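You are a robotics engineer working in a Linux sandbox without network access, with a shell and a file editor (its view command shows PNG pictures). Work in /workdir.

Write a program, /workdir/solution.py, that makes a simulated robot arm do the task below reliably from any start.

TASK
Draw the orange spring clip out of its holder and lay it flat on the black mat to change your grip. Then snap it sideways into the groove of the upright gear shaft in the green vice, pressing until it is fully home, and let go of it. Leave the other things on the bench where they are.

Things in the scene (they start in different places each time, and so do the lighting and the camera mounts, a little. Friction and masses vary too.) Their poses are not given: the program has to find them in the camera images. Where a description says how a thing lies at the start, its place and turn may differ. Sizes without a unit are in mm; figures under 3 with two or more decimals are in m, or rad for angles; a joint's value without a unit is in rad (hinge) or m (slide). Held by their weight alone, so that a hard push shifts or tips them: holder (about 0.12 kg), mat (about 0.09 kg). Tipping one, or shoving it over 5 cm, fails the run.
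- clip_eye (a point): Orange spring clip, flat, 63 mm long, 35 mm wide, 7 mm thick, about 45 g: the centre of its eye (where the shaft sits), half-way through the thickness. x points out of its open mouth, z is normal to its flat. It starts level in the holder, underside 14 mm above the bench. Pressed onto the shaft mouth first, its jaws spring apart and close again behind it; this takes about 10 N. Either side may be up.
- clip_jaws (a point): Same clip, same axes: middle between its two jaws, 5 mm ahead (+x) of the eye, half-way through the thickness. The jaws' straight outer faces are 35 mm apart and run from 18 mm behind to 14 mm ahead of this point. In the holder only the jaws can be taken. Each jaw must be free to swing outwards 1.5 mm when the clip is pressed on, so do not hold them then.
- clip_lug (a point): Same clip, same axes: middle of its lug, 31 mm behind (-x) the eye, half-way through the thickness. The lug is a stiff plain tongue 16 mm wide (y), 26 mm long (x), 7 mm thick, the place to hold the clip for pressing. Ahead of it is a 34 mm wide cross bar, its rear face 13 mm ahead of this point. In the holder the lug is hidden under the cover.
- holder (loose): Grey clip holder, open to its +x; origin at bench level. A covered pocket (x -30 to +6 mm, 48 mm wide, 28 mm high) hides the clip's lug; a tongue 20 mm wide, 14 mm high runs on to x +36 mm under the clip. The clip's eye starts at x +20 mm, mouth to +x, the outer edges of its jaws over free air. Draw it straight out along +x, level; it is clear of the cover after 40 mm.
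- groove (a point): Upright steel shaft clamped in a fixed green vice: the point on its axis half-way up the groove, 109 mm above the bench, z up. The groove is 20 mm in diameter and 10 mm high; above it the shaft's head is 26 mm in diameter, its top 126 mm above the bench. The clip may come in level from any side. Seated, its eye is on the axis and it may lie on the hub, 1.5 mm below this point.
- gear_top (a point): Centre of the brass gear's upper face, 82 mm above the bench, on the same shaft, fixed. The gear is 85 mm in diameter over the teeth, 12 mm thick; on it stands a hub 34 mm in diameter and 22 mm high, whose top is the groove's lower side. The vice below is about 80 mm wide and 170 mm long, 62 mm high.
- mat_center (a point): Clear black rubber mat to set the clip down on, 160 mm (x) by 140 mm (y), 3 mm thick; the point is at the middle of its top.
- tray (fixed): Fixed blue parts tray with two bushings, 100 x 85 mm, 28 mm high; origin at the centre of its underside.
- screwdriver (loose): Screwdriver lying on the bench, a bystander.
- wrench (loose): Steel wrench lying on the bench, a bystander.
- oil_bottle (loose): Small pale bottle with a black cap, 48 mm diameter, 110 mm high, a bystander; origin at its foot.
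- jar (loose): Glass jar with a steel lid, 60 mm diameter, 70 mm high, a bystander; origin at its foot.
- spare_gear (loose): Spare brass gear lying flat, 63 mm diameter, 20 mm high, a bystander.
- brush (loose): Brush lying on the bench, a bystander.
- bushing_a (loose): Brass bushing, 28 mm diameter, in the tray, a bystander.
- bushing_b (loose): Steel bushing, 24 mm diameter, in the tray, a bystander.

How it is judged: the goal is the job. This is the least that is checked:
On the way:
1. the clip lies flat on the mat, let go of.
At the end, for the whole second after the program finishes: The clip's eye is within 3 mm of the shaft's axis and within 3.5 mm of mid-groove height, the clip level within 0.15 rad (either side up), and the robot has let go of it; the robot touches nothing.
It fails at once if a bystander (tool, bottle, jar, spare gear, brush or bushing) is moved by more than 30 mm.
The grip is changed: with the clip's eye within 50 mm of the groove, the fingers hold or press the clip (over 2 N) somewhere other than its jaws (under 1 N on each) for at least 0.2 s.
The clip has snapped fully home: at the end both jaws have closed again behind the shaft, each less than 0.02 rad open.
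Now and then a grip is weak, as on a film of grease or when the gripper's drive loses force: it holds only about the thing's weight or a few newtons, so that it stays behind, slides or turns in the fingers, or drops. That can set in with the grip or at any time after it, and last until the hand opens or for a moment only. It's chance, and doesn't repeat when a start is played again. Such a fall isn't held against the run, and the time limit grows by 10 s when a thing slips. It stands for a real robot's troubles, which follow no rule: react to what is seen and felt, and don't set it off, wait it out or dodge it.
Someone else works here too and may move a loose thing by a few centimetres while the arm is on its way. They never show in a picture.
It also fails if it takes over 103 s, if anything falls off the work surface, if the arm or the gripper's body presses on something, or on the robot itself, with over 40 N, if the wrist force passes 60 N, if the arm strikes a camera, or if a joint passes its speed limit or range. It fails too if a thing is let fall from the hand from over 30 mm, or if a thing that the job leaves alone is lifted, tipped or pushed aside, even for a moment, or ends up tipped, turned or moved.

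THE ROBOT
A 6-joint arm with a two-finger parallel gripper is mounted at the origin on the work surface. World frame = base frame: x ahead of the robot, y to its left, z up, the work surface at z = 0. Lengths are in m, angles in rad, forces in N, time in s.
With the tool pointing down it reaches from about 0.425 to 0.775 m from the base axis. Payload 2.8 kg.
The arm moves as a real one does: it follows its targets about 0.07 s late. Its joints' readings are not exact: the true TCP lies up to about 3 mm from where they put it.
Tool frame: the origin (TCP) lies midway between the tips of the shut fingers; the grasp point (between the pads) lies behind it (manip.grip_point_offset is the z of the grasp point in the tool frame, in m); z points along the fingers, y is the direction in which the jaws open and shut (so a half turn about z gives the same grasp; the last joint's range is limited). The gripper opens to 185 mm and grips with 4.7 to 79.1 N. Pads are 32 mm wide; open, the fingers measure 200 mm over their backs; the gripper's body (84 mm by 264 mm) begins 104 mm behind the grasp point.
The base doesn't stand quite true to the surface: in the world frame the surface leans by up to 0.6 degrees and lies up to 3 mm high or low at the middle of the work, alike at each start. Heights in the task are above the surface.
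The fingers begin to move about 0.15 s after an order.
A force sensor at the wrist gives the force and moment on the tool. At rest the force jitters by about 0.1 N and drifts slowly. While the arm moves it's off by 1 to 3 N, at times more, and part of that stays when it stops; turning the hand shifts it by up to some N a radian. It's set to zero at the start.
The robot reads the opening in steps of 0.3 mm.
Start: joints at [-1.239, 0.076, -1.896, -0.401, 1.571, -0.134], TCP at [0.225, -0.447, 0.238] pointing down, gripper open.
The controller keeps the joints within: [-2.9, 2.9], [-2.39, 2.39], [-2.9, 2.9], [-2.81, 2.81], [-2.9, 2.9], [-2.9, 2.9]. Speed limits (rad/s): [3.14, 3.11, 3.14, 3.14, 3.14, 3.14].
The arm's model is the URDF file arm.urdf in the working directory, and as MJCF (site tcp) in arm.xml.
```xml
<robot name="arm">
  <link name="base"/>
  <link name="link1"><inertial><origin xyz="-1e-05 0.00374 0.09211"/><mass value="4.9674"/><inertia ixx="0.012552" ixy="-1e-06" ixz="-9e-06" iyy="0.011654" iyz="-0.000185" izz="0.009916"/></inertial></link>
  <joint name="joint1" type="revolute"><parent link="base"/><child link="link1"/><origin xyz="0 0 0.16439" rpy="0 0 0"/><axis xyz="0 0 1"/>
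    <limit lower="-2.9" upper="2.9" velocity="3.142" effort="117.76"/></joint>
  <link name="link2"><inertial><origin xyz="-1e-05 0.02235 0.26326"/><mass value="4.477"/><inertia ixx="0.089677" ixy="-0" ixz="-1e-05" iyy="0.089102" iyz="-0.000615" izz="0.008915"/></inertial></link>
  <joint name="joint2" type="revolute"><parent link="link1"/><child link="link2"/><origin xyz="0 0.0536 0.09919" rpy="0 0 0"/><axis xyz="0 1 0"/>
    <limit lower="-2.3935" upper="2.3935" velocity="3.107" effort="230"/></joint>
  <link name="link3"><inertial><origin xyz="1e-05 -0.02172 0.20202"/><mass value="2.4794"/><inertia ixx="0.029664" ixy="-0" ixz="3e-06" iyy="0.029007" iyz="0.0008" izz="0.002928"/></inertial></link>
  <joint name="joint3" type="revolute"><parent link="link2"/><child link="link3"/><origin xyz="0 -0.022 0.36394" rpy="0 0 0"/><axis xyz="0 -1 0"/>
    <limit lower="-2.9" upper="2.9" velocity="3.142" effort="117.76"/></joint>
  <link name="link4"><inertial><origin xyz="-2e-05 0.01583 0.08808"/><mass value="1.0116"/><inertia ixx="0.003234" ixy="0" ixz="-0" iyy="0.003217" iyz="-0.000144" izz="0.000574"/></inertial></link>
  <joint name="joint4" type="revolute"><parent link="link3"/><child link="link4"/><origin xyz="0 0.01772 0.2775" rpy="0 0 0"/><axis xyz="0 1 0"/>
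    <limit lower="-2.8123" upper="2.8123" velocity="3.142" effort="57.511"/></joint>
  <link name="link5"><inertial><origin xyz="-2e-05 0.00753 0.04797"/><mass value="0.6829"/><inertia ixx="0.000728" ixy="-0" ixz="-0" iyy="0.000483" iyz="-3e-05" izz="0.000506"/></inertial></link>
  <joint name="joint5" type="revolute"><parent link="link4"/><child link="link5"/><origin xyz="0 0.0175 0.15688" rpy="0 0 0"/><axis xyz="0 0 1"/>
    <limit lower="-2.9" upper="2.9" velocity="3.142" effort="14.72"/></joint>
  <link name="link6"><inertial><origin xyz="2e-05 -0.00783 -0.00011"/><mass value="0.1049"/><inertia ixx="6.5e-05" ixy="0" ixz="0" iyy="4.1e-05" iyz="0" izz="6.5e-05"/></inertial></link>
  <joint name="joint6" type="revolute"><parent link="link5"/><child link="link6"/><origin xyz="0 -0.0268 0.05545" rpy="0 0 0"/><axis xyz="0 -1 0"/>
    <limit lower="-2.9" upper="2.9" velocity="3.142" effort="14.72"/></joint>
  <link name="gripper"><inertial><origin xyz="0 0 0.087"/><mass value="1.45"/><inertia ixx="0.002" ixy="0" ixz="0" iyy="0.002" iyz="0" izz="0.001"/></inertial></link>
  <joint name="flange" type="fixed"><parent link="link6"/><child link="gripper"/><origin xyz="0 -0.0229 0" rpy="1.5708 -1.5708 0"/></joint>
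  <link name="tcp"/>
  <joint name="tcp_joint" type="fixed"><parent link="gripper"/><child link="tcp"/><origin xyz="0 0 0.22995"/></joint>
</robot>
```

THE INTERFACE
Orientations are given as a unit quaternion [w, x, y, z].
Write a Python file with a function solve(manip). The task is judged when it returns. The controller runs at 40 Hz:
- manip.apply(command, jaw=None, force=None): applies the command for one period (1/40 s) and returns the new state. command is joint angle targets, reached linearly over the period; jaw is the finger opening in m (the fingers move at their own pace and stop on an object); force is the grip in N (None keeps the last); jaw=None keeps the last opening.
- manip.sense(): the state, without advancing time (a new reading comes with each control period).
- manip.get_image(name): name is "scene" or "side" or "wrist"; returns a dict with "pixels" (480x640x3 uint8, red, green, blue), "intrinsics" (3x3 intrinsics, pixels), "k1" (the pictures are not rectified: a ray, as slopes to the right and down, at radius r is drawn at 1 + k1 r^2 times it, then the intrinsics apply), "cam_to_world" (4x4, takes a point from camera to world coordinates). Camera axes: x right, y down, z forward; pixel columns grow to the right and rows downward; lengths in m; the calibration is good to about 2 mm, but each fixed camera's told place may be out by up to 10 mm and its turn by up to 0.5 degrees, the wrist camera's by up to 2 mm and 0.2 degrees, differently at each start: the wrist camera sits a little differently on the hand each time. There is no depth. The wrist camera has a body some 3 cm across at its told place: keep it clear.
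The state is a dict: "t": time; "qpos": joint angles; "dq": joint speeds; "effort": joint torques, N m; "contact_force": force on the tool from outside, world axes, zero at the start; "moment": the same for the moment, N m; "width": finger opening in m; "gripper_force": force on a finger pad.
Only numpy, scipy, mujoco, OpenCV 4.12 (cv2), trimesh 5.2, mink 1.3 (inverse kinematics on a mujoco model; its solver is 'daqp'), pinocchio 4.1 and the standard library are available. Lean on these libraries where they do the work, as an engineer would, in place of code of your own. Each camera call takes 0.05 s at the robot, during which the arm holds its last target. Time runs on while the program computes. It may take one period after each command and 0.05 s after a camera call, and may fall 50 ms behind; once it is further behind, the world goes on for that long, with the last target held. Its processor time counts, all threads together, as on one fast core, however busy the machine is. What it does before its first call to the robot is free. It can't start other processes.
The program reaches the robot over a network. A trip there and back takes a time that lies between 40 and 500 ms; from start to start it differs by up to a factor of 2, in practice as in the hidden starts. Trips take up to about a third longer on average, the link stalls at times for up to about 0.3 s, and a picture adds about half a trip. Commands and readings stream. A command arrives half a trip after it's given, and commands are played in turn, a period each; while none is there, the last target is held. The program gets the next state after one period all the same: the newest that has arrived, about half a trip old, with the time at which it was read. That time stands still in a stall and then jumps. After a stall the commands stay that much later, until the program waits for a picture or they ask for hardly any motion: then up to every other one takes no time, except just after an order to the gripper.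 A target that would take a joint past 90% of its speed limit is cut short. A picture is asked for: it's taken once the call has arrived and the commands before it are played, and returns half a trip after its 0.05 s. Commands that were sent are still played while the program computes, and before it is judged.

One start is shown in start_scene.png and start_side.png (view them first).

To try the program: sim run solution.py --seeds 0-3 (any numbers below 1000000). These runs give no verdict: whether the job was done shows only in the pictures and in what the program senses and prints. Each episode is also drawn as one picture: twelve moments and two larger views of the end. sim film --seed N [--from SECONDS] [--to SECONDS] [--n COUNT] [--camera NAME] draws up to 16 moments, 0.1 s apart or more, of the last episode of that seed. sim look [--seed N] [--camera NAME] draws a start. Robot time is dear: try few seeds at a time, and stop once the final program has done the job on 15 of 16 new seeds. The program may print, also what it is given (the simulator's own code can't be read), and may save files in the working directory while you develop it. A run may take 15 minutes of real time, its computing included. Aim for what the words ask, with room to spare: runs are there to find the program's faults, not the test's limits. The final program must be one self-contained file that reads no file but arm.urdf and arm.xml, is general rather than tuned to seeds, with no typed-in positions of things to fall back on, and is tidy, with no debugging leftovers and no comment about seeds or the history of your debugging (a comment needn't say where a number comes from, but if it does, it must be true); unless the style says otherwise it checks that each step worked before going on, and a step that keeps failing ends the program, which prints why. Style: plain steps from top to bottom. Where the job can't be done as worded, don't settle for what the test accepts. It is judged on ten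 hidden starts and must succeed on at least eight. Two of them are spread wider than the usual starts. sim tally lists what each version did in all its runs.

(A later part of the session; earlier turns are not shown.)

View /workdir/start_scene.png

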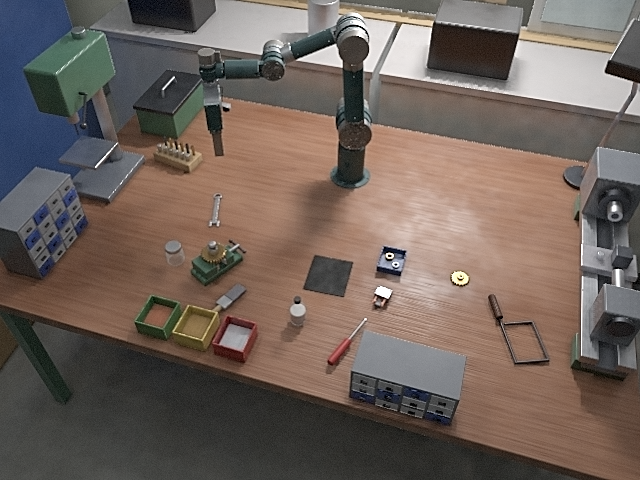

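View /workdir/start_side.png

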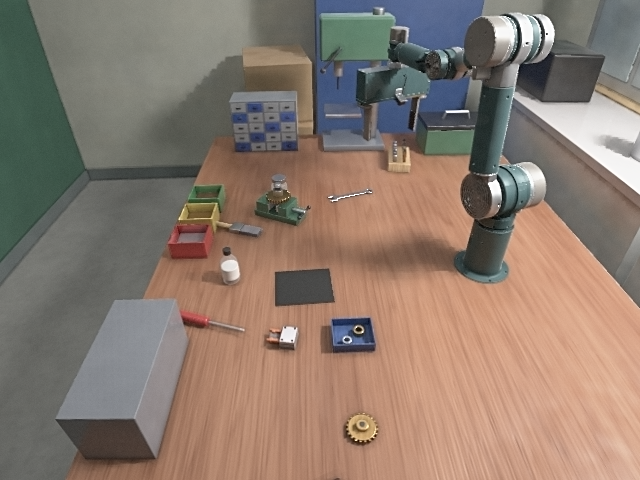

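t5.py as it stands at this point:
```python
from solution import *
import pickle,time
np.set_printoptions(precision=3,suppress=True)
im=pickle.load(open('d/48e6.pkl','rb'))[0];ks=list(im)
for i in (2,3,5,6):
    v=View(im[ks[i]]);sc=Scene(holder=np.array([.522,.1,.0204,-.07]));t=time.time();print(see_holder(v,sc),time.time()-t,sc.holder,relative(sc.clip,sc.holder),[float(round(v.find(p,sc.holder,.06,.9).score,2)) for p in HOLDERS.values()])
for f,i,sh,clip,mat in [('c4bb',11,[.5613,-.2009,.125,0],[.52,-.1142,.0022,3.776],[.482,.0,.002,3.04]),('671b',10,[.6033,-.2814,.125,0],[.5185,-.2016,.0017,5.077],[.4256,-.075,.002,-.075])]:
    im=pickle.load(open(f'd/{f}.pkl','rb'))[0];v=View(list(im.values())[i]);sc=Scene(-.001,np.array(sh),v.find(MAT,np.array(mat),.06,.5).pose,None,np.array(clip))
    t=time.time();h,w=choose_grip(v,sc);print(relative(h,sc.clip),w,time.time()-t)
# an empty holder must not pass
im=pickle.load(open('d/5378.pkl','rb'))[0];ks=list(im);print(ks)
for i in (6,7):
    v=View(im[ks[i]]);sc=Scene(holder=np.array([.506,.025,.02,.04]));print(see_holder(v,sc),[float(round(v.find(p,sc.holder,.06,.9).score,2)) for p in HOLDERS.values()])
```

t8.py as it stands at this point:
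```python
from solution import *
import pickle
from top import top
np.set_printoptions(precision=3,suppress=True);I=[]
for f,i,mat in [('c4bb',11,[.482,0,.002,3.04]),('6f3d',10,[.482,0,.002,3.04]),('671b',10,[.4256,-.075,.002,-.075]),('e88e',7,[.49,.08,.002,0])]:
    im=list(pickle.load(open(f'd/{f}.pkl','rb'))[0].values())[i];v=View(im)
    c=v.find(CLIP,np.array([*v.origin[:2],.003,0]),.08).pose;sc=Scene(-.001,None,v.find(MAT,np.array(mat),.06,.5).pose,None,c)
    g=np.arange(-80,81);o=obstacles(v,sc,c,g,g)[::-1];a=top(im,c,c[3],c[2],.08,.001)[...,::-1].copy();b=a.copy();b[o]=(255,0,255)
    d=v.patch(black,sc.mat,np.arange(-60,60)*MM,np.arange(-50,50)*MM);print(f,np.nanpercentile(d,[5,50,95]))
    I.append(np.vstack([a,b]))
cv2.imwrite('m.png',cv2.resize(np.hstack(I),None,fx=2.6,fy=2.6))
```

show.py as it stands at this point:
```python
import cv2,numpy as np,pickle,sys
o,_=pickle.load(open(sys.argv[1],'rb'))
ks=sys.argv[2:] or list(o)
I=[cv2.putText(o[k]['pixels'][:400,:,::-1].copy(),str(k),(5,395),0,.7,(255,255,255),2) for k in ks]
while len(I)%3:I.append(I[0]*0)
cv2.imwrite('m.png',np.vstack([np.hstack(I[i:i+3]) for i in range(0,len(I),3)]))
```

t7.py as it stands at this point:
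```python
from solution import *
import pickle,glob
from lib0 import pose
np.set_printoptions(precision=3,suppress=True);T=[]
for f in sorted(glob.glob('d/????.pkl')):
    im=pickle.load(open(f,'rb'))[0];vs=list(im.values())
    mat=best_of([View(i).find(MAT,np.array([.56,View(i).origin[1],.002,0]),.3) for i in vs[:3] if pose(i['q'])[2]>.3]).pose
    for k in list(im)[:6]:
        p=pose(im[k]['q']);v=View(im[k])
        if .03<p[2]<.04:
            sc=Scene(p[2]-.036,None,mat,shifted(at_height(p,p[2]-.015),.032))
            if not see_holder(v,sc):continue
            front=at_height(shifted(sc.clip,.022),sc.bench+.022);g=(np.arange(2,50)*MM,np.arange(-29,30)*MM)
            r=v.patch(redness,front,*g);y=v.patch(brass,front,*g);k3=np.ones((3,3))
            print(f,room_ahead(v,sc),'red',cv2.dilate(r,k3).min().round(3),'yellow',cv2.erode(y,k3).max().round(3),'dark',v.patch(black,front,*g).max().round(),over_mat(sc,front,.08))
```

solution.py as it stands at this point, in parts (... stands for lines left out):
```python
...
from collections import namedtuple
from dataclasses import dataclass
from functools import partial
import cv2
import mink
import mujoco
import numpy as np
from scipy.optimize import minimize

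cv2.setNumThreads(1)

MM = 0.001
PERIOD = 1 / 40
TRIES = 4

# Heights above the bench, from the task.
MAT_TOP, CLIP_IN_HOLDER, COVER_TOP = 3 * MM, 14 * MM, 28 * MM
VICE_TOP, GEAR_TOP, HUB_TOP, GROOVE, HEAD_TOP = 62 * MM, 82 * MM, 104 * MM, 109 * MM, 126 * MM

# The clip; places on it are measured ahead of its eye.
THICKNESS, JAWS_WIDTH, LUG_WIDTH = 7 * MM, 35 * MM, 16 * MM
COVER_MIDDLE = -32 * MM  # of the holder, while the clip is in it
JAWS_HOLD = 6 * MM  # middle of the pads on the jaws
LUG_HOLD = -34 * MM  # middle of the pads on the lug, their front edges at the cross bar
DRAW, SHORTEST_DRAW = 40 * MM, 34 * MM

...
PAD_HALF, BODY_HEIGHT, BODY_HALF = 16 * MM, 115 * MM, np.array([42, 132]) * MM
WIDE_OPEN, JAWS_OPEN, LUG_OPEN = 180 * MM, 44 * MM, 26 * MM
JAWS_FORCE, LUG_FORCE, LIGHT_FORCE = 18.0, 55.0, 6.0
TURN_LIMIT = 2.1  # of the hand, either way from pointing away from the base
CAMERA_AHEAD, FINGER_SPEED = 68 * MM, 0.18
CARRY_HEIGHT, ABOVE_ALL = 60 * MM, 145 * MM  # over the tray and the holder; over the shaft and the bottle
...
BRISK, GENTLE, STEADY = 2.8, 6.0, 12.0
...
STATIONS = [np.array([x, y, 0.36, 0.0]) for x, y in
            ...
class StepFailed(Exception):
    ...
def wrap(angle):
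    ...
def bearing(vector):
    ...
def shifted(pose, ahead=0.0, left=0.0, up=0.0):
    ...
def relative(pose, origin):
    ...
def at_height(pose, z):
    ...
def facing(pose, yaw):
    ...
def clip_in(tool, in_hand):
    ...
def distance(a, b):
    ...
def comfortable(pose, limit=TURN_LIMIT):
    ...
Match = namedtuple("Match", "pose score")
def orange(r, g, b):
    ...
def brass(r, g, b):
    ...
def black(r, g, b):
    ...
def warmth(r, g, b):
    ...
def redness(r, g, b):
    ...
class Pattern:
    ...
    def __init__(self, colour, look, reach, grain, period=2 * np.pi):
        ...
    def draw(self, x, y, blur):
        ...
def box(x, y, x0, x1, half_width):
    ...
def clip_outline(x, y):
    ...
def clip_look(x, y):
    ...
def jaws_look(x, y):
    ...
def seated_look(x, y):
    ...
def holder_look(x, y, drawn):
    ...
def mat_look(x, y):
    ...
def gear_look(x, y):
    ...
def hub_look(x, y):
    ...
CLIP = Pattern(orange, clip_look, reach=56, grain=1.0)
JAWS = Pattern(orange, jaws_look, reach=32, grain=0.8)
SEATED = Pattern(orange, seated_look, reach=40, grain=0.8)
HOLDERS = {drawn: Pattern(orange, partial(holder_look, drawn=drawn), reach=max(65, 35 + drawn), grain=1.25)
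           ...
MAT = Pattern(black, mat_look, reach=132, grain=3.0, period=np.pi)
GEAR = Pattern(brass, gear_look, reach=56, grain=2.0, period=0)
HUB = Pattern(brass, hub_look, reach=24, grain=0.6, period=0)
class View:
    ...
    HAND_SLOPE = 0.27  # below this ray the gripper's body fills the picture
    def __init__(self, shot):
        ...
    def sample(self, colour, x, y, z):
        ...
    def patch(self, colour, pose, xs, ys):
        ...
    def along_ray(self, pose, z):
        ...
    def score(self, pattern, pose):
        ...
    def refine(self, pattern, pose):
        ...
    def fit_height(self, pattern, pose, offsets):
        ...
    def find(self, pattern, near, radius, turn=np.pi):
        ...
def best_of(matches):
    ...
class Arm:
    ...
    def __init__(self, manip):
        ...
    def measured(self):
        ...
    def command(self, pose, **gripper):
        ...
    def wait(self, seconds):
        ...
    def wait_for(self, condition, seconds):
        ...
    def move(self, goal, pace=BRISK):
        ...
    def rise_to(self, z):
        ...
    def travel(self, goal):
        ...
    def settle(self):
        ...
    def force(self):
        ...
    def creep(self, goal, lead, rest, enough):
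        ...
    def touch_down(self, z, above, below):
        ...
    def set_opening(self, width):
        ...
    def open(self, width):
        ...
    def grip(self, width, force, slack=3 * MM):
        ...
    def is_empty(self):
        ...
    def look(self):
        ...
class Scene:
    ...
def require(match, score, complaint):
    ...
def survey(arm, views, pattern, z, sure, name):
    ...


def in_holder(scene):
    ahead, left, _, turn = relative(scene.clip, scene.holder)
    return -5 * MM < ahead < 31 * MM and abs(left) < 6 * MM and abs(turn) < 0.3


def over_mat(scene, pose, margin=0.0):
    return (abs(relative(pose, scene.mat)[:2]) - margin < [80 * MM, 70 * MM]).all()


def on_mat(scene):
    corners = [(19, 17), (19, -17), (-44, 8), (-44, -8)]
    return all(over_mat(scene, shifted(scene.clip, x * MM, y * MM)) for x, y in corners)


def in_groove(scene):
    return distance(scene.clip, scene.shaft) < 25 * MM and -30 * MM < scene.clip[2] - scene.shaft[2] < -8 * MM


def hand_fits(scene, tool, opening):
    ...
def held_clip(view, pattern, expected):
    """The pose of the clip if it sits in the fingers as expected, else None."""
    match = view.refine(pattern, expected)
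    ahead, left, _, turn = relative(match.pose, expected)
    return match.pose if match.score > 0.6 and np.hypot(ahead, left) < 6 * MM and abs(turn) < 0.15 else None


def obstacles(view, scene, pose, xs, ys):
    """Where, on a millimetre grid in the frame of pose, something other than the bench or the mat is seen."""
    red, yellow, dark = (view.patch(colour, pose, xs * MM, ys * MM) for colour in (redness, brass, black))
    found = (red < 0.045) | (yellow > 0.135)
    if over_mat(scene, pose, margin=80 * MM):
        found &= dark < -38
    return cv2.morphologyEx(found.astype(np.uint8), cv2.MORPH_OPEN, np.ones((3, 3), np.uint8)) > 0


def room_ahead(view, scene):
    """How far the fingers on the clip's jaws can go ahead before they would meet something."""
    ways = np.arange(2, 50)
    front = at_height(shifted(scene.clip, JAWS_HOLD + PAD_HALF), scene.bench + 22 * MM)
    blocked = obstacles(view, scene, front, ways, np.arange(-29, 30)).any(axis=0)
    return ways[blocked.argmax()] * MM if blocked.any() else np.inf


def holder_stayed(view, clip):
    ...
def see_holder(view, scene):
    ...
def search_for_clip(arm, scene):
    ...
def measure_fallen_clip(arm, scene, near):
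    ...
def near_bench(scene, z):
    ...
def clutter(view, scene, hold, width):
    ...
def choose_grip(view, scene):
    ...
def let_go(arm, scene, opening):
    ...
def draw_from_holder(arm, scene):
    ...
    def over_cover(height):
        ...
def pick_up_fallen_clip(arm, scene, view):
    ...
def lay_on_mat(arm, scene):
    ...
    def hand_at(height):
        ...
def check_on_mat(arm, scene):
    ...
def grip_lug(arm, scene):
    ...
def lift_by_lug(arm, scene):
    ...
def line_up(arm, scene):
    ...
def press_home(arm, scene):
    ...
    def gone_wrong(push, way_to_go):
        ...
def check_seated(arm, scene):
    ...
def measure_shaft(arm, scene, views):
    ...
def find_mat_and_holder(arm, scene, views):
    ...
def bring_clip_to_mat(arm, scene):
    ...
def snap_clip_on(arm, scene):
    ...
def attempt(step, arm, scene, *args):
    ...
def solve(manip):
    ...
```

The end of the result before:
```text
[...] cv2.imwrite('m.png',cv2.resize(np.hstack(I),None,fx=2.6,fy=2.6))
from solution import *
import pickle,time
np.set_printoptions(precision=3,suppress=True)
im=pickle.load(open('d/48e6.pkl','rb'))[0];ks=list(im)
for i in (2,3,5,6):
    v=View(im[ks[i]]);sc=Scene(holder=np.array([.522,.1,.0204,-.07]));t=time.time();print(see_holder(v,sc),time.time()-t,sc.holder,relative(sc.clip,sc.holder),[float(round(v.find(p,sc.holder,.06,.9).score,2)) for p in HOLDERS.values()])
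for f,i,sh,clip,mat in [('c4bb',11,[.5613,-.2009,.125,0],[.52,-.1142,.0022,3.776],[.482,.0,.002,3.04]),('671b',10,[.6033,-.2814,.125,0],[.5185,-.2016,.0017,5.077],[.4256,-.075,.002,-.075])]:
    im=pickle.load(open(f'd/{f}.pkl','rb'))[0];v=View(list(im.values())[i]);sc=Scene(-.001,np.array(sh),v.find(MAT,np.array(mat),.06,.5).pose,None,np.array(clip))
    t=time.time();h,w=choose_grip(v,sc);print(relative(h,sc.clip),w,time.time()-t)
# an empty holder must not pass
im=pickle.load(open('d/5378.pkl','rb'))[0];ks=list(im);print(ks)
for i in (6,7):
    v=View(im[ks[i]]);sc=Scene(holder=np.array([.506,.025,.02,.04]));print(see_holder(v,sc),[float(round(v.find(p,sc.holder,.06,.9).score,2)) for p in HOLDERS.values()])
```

```bash
cd /workdir && python - <<'E'
s=open('solution.py').read()
a=s.index('def obstacles(');b=s.index('def room_ahead(')
s=s[:a]+'''def obstacles(view, scene, pose, xs, ys, mat_doubt=0.0):
    """Where, on a millimetre grid in the frame of pose, something other than the bench or the mat is seen.

    Up to mat_doubt outside the mat's last known outline, whatever is black is taken for the mat.
    """
    red, yellow, dark = (view.patch(colour, pose, xs * MM, ys * MM) for colour in (redness, brass, black))
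    x, y = np.meshgrid(xs * MM, ys * MM)
    ahead, left, _, turn = relative(pose, scene.mat)
    c, s = np.cos(turn), np.sin(turn)
    off_mat = np.maximum(abs(ahead + c * x - s * y) - MAT_HALF[0], abs(left + s * x + c * y) - MAT_HALF[1])
    mat = (off_mat < 4 * MM) | ((off_mat < mat_doubt) & (dark > -45))
    found = ((red < 0.045) | (yellow > 0.125)) & ~mat
    return cv2.morphologyEx(found.astype(np.uint8), cv2.MORPH_OPEN, np.ones((3, 3), np.uint8)) > 0


'''+s[b:]
s=s.replace("blocked = obstacles(view, scene, front, ways, np.arange(-29, 30)).any(axis=0)","blocked = obstacles(view, scene, front, ways, np.arange(-29, 30), mat_doubt=50 * MM).any(axis=0)")
s=s.replace('''def over_mat(scene, pose, margin=0.0):
    return (abs(relative(pose, scene.mat)[:2]) - margin < [80 * MM, 70 * MM]).all()


def on_mat(scene):
    corners = [(19, 17), (19, -17), (-44, 8), (-44, -8)]
    return all(over_mat(scene, shifted(scene.clip, x * MM, y * MM)) for x, y in corners)
''','''def on_mat(scene):
    corners = [shifted(scene.clip, x * MM, y * MM) for x, y in [(19, 17), (19, -17), (-44, 8), (-44, -8)]]
    return all((abs(relative(corner, scene.mat)[:2]) < MAT_HALF).all() for corner in corners)
''')
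s=s.replace('''GROOVE, HEAD_TOP = 62 * MM, 82 * MM, 104 * MM, 109 * MM, 126 * MM
''','''GROOVE, HEAD_TOP = 62 * MM, 82 * MM, 104 * MM, 109 * MM, 126 * MM
MAT_HALF = np.array([80, 70]) * MM
''').replace("# Heights above the bench, from the task.","# Heights above the bench and the mat's size, from the task.")
open('solution.py','w').write(s)
E
grep -n over_mat solution.py; sed -i 's/,over_mat(sc,front,.08))/)/' t7.py; python t7.py; python t5.py | sed -n 5,6p; python t8.py
```

View /workdir/m.png

```text
d/008b.pkl inf red 0.11 yellow 0.081 dark -76.0
d/0779.pkl inf red 0.123 yellow 0.073 dark -80.0
d/0978.pkl 0.032 red -0.078 yellow 0.085 dark -47.0
d/14be.pkl inf red 0.107 yellow 0.082 dark -65.0
d/2b47.pkl inf red 0.082 yellow 0.096 dark -46.0
d/3dc2.pkl inf red 0.122 yellow 0.074 dark -80.0
d/3ddd.pkl inf red 0.123 yellow 0.074 dark -80.0
d/48e6.pkl inf red 0.114 yellow 0.084 dark -77.0
d/5378.pkl inf red 0.117 yellow 0.095 dark -76.0
d/5a6e.pkl inf red 0.095 yellow 0.08 dark -53.0
d/61bb.pkl inf red 0.104 yellow 0.078 dark -60.0
d/671b.pkl inf red 0.113 yellow 0.092 dark -67.0
d/6f3d.pkl inf red 0.104 yellow 0.077 dark -71.0
d/8436.pkl inf red 0.106 yellow 0.075 dark -68.0
d/8c85.pkl inf red 0.06 yellow 0.096 dark -45.0
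d/8d70.pkl 0.017 red 0.011 yellow 0.094 dark -50.0
d/8f13.pkl inf red 0.104 yellow 0.08 dark -60.0
d/92ae.pkl inf red 0.106 yellow 0.097 dark -46.0
d/9d74.pkl inf red 0.104 yellow 0.08 dark -60.0
d/9fdd.pkl inf red 0.115 yellow 0.083 dark -77.0
d/b2d4.pkl inf red 0.112 yellow 0.088 dark -75.0
d/c48b.pkl inf red 0.112 yellow 0.094 dark -71.0
d/c4bb.pkl inf red 0.103 yellow 0.077 dark -70.0
d/cfbd.pkl 0.032 red -0.078 yellow 0.087 dark -47.0
d/d5ce.pkl inf red 0.112 yellow 0.08 dark -60.0
d/df1b.pkl inf red 0.101 yellow 0.079 dark -52.0
d/e88e.pkl inf red 0.107 yellow 0.086 dark -64.0
d/f493.pkl inf red 0.111 yellow 0.084 dark -49.0
d/f916.pkl inf red 0.1 yellow 0.076 dark -63.0
[-0.036 -0.006 -0.004  0.262] 0.0323950789200973 0.03623604774475098
[-0.     0.    -0.004  0.   ] 0.035 0.03929471969604492
c4bb [-53.846 -34.336 -30.846]
6f3d [-38.044 -32.849 -29.738]
671b [-54.14  -23.455 -21.809]
e88e [-28.962 -25.612 -17.258]
```

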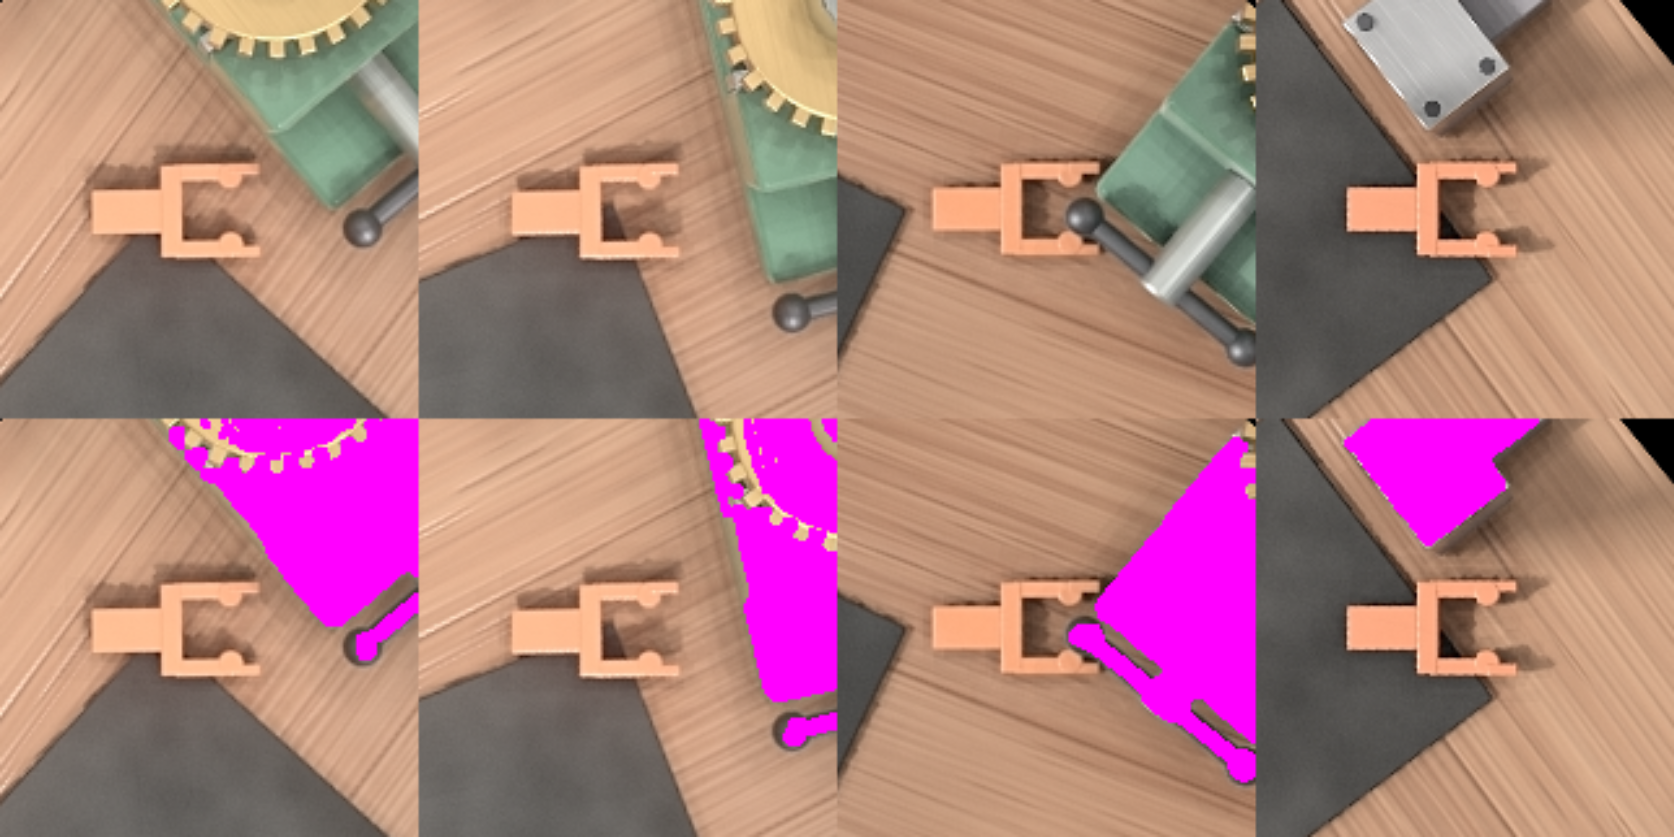

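```bash
cd /workdir && cat solution.py rec.py > dev.py; sim run dev.py --seeds 24 2>&1 | tail -40; sim tally | tail -12
```

```text
seed 24: ran (56.54 s, 0.25 s of it while the program computed)
  peaks (forces smoothed over 0.04 s; joint_speed as a share of its limit): {'wrist_N': 31.86, 'joint_speed': 0.47}; upsets: ['mat was moved 35 mm at 3.9 s']
  printed:
      2.4 survey [ 438.3 -186.2   82.     0. ]
      touch exp 126.0 got 124.1 in 4.2s
      9.4 survey [537.7   5.    1.1 -81.1]
      12.4 survey [638.1 248.8  19.1  73.4]
      touch exp 26.1 got 29.0 in 2.6s
      held [-0.1  1.6  0.  16.8] 0.82
      26.7 draw_from_holder 
      held [ 0.1  1.5  0.  23.7] 0.86
      touch exp 4.0 got 2.0 in 3.6s
      35.7 lay_on_mat 
      touch exp 2.0 got 2.2 in 2.6s
      held [  2.6   1.2   0.  -15. ] 0.84
      45.2 line_up 
      54.4 press_home 
    The clip is seated, its eye 0.8 mm from the shaft's axis.
    log 66fe weak at [35, 36, 53]
    gear:0.68 hub:0.97 mat:0.96 holder:0.92 room:0.017 mat:0.78 flat:0.95 mat:0.84 hub:0.97 shaft:0.92
seed 24 drawn, picture: /workdir/pics/film_32_24.png
1 run
version 11, dev_10.py: 1 runs, on seeds 10; peak wrist force 19 N, highest fall 0 mm, largest shift of a thing to be left alone 2 mm
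version 12, dev_13.py: 1 runs, on seeds 13; peak wrist force 60 N, highest fall 31 mm, largest shift of a thing to be left alone 1 mm
version 13, dev_14.py: 1 runs, on seeds 14; peak wrist force 22 N, highest fall 32 mm, largest shift of a thing to be left alone 1 mm
version 14, dev_15.py: 1 runs, on seeds 15; peak wrist force 31 N, highest fall 44 mm, largest shift of a thing to be left alone 0 mm
version 15, dev_14.py: 1 runs, on seeds 14; peak wrist force 22 N, highest fall 44 mm, largest shift of a thing to be left alone 1 mm
version 16, dev_16.py: 1 runs, on seeds 16; peak wrist force 28 N, highest fall 0 mm, largest shift of a thing to be left alone 1 mm
version 17, dev_17.py: 1 runs, on seeds 17; peak wrist force 26 N, highest fall 0 mm, largest shift of a thing to be left alone 1 mm
version 18, dev_18.py: 1 runs, on seeds 18; peak wrist force 21 N, highest fall 15 mm, largest shift of a thing to be left alone 0 mm
version 19, dev.py: 2 runs, on seeds 0,24; peak wrist force 32 N, highest fall 0 mm, largest shift of a thing to be left alone 27 mm
version 20, dev_g.py: 1 runs, on seeds 19; peak wrist force 26 N, highest fall 0 mm, largest shift of a thing to be left alone 1 mm
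version 21, dev.py: 1 runs, on seeds 24; peak wrist force 32 N, highest fall 0 mm, largest shift of a thing to be left alone 19 mm
The program as it stands hasn't run.
```

```bash
cd /workdir && sim film --seed 24 --from 19 --to 29 --n 12 --camera wrist; python show.py d/66fe.pkl
```

View /workdir/m.png

```text
picture: /workdir/pics/part_4_24.png
```

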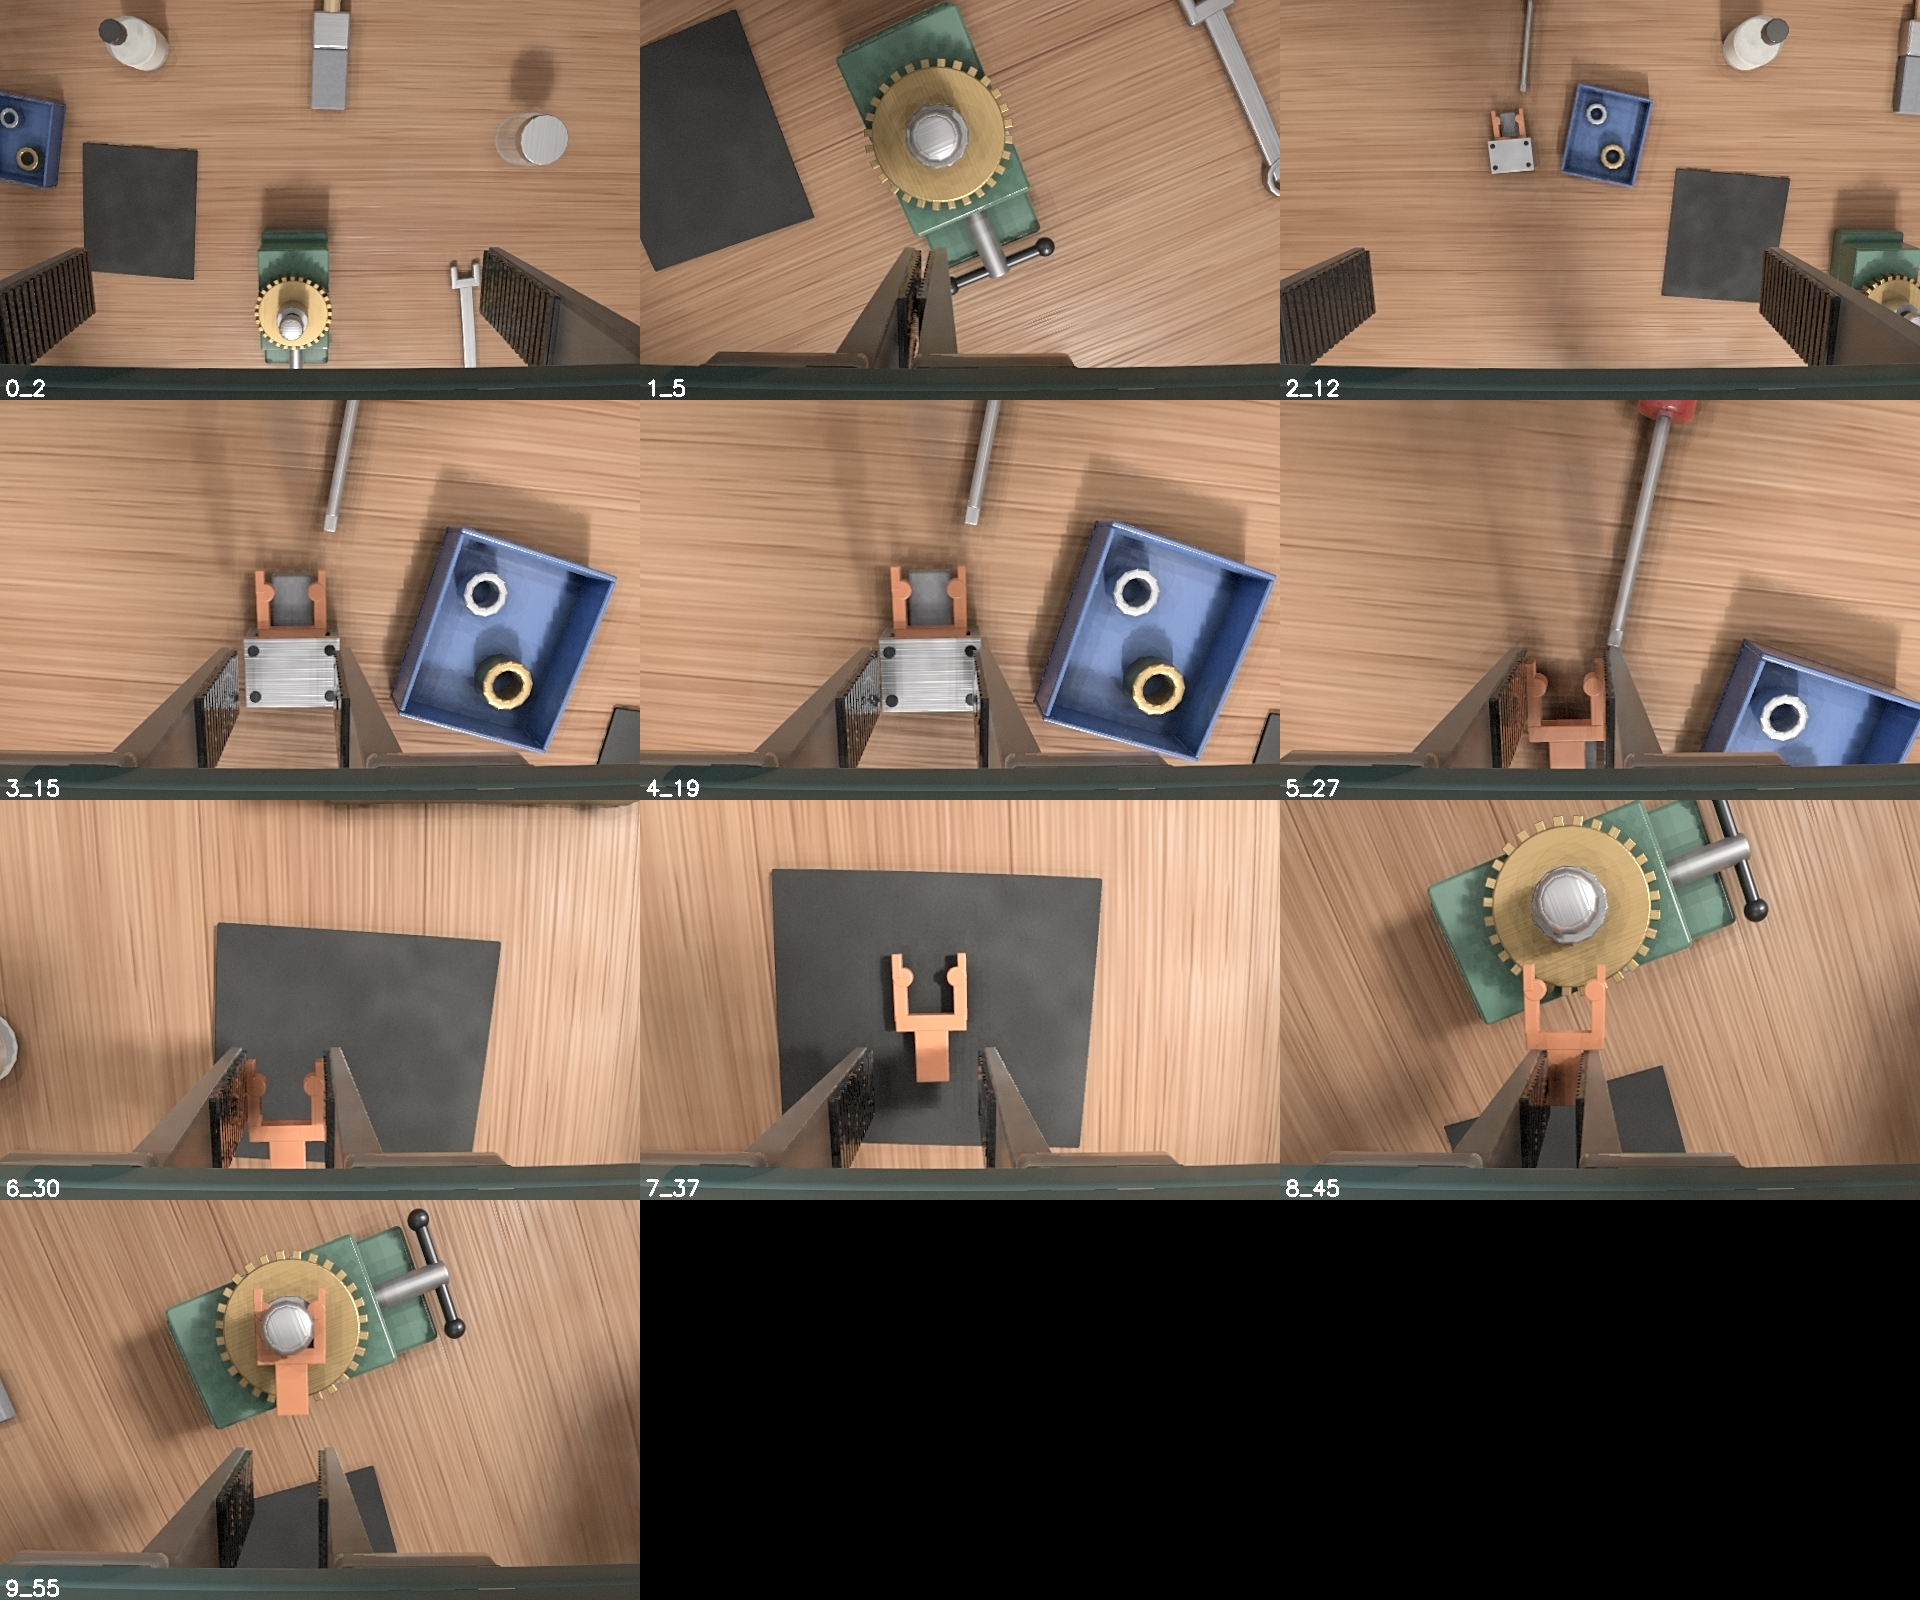

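```bash
cd /workdir && sim tally; cat top.py; python - <<'E'
from solution import *
import pickle
from top import top
im=list(pickle.load(open('d/66fe.pkl','rb'))[0].values())
c=np.array([.665,.25,.012,0.07])
I=[top(im[i],c,c[3],z,.13,.0005)[...,::-1].copy() for i,z in ((2,.012),(3,.012),(4,.012),(5,.012))]
for a in I:
    for k in range(0,a.shape[0],40): cv2.line(a,(k,0),(k,a.shape[0]),(255,255,255),1)
cv2.imwrite('m.png',np.vstack([np.hstack(I[:2]),np.hstack(I[2:])]))
E
```

View /workdir/m.png

```text
versions 1-9: 19 runs
version 10, dev_13.py: 1 runs, on seeds 13; peak wrist force 24 N, highest fall 38 mm, largest shift of a thing to be left alone 1 mm
version 11, dev_10.py: 1 runs, on seeds 10; peak wrist force 19 N, highest fall 0 mm, largest shift of a thing to be left alone 2 mm
version 12, dev_13.py: 1 runs, on seeds 13; peak wrist force 60 N, highest fall 31 mm, largest shift of a thing to be left alone 1 mm
version 13, dev_14.py: 1 runs, on seeds 14; peak wrist force 22 N, highest fall 32 mm, largest shift of a thing to be left alone 1 mm
version 14, dev_15.py: 1 runs, on seeds 15; peak wrist force 31 N, highest fall 44 mm, largest shift of a thing to be left alone 0 mm
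version 15, dev_14.py: 1 runs, on seeds 14; peak wrist force 22 N, highest fall 44 mm, largest shift of a thing to be left alone 1 mm
version 16, dev_16.py: 1 runs, on seeds 16; peak wrist force 28 N, highest fall 0 mm, largest shift of a thing to be left alone 1 mm
version 17, dev_17.py: 1 runs, on seeds 17; peak wrist force 26 N, highest fall 0 mm, largest shift of a thing to be left alone 1 mm
version 18, dev_18.py: 1 runs, on seeds 18; peak wrist force 21 N, highest fall 15 mm, largest shift of a thing to be left alone 0 mm
version 19, dev.py: 2 runs, on seeds 0,24; peak wrist force 32 N, highest fall 0 mm, largest shift of a thing to be left alone 27 mm
version 20, dev_g.py: 1 runs, on seeds 19; peak wrist force 26 N, highest fall 0 mm, largest shift of a thing to be left alone 1 mm
version 21, dev.py: 1 runs, on seeds 24; peak wrist force 32 N, highest fall 0 mm, largest shift of a thing to be left alone 19 mm
The program as it stands hasn't run.
import cv2,numpy as np,pickle
def top(im,c,yaw,z,half,res):
    g=np.arange(-half,half+res/2,res);X,Y=np.meshgrid(g,-g)
    P=np.stack([c[0]+X*np.cos(yaw)-Y*np.sin(yaw),c[1]+X*np.sin(yaw)+Y*np.cos(yaw),X*0+z],-1)
    T=im['cam_to_world'];p=(P-T[:3,3])@T[:3,:3];n=p[...,:2]/p[...,2:];n=n*(1+im['k1']*(n**2).sum(-1,keepdims=True));K=im['intrinsics']
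    uv=(n*K[0,0]+K[:2,2]).astype('f4');return cv2.remap(im['pixels'],uv[...,0],uv[...,1],cv2.INTER_CUBIC)
def grid(I,step):
    I=I[...,::-1].copy();h=I.shape[0]//2
    for k in range(-20,21):
        for l in range(-20,21): cv2.circle(I,(h+k*step,h+l*step),1 if k or l else 3,(0,255,0),-1)
    return I
```

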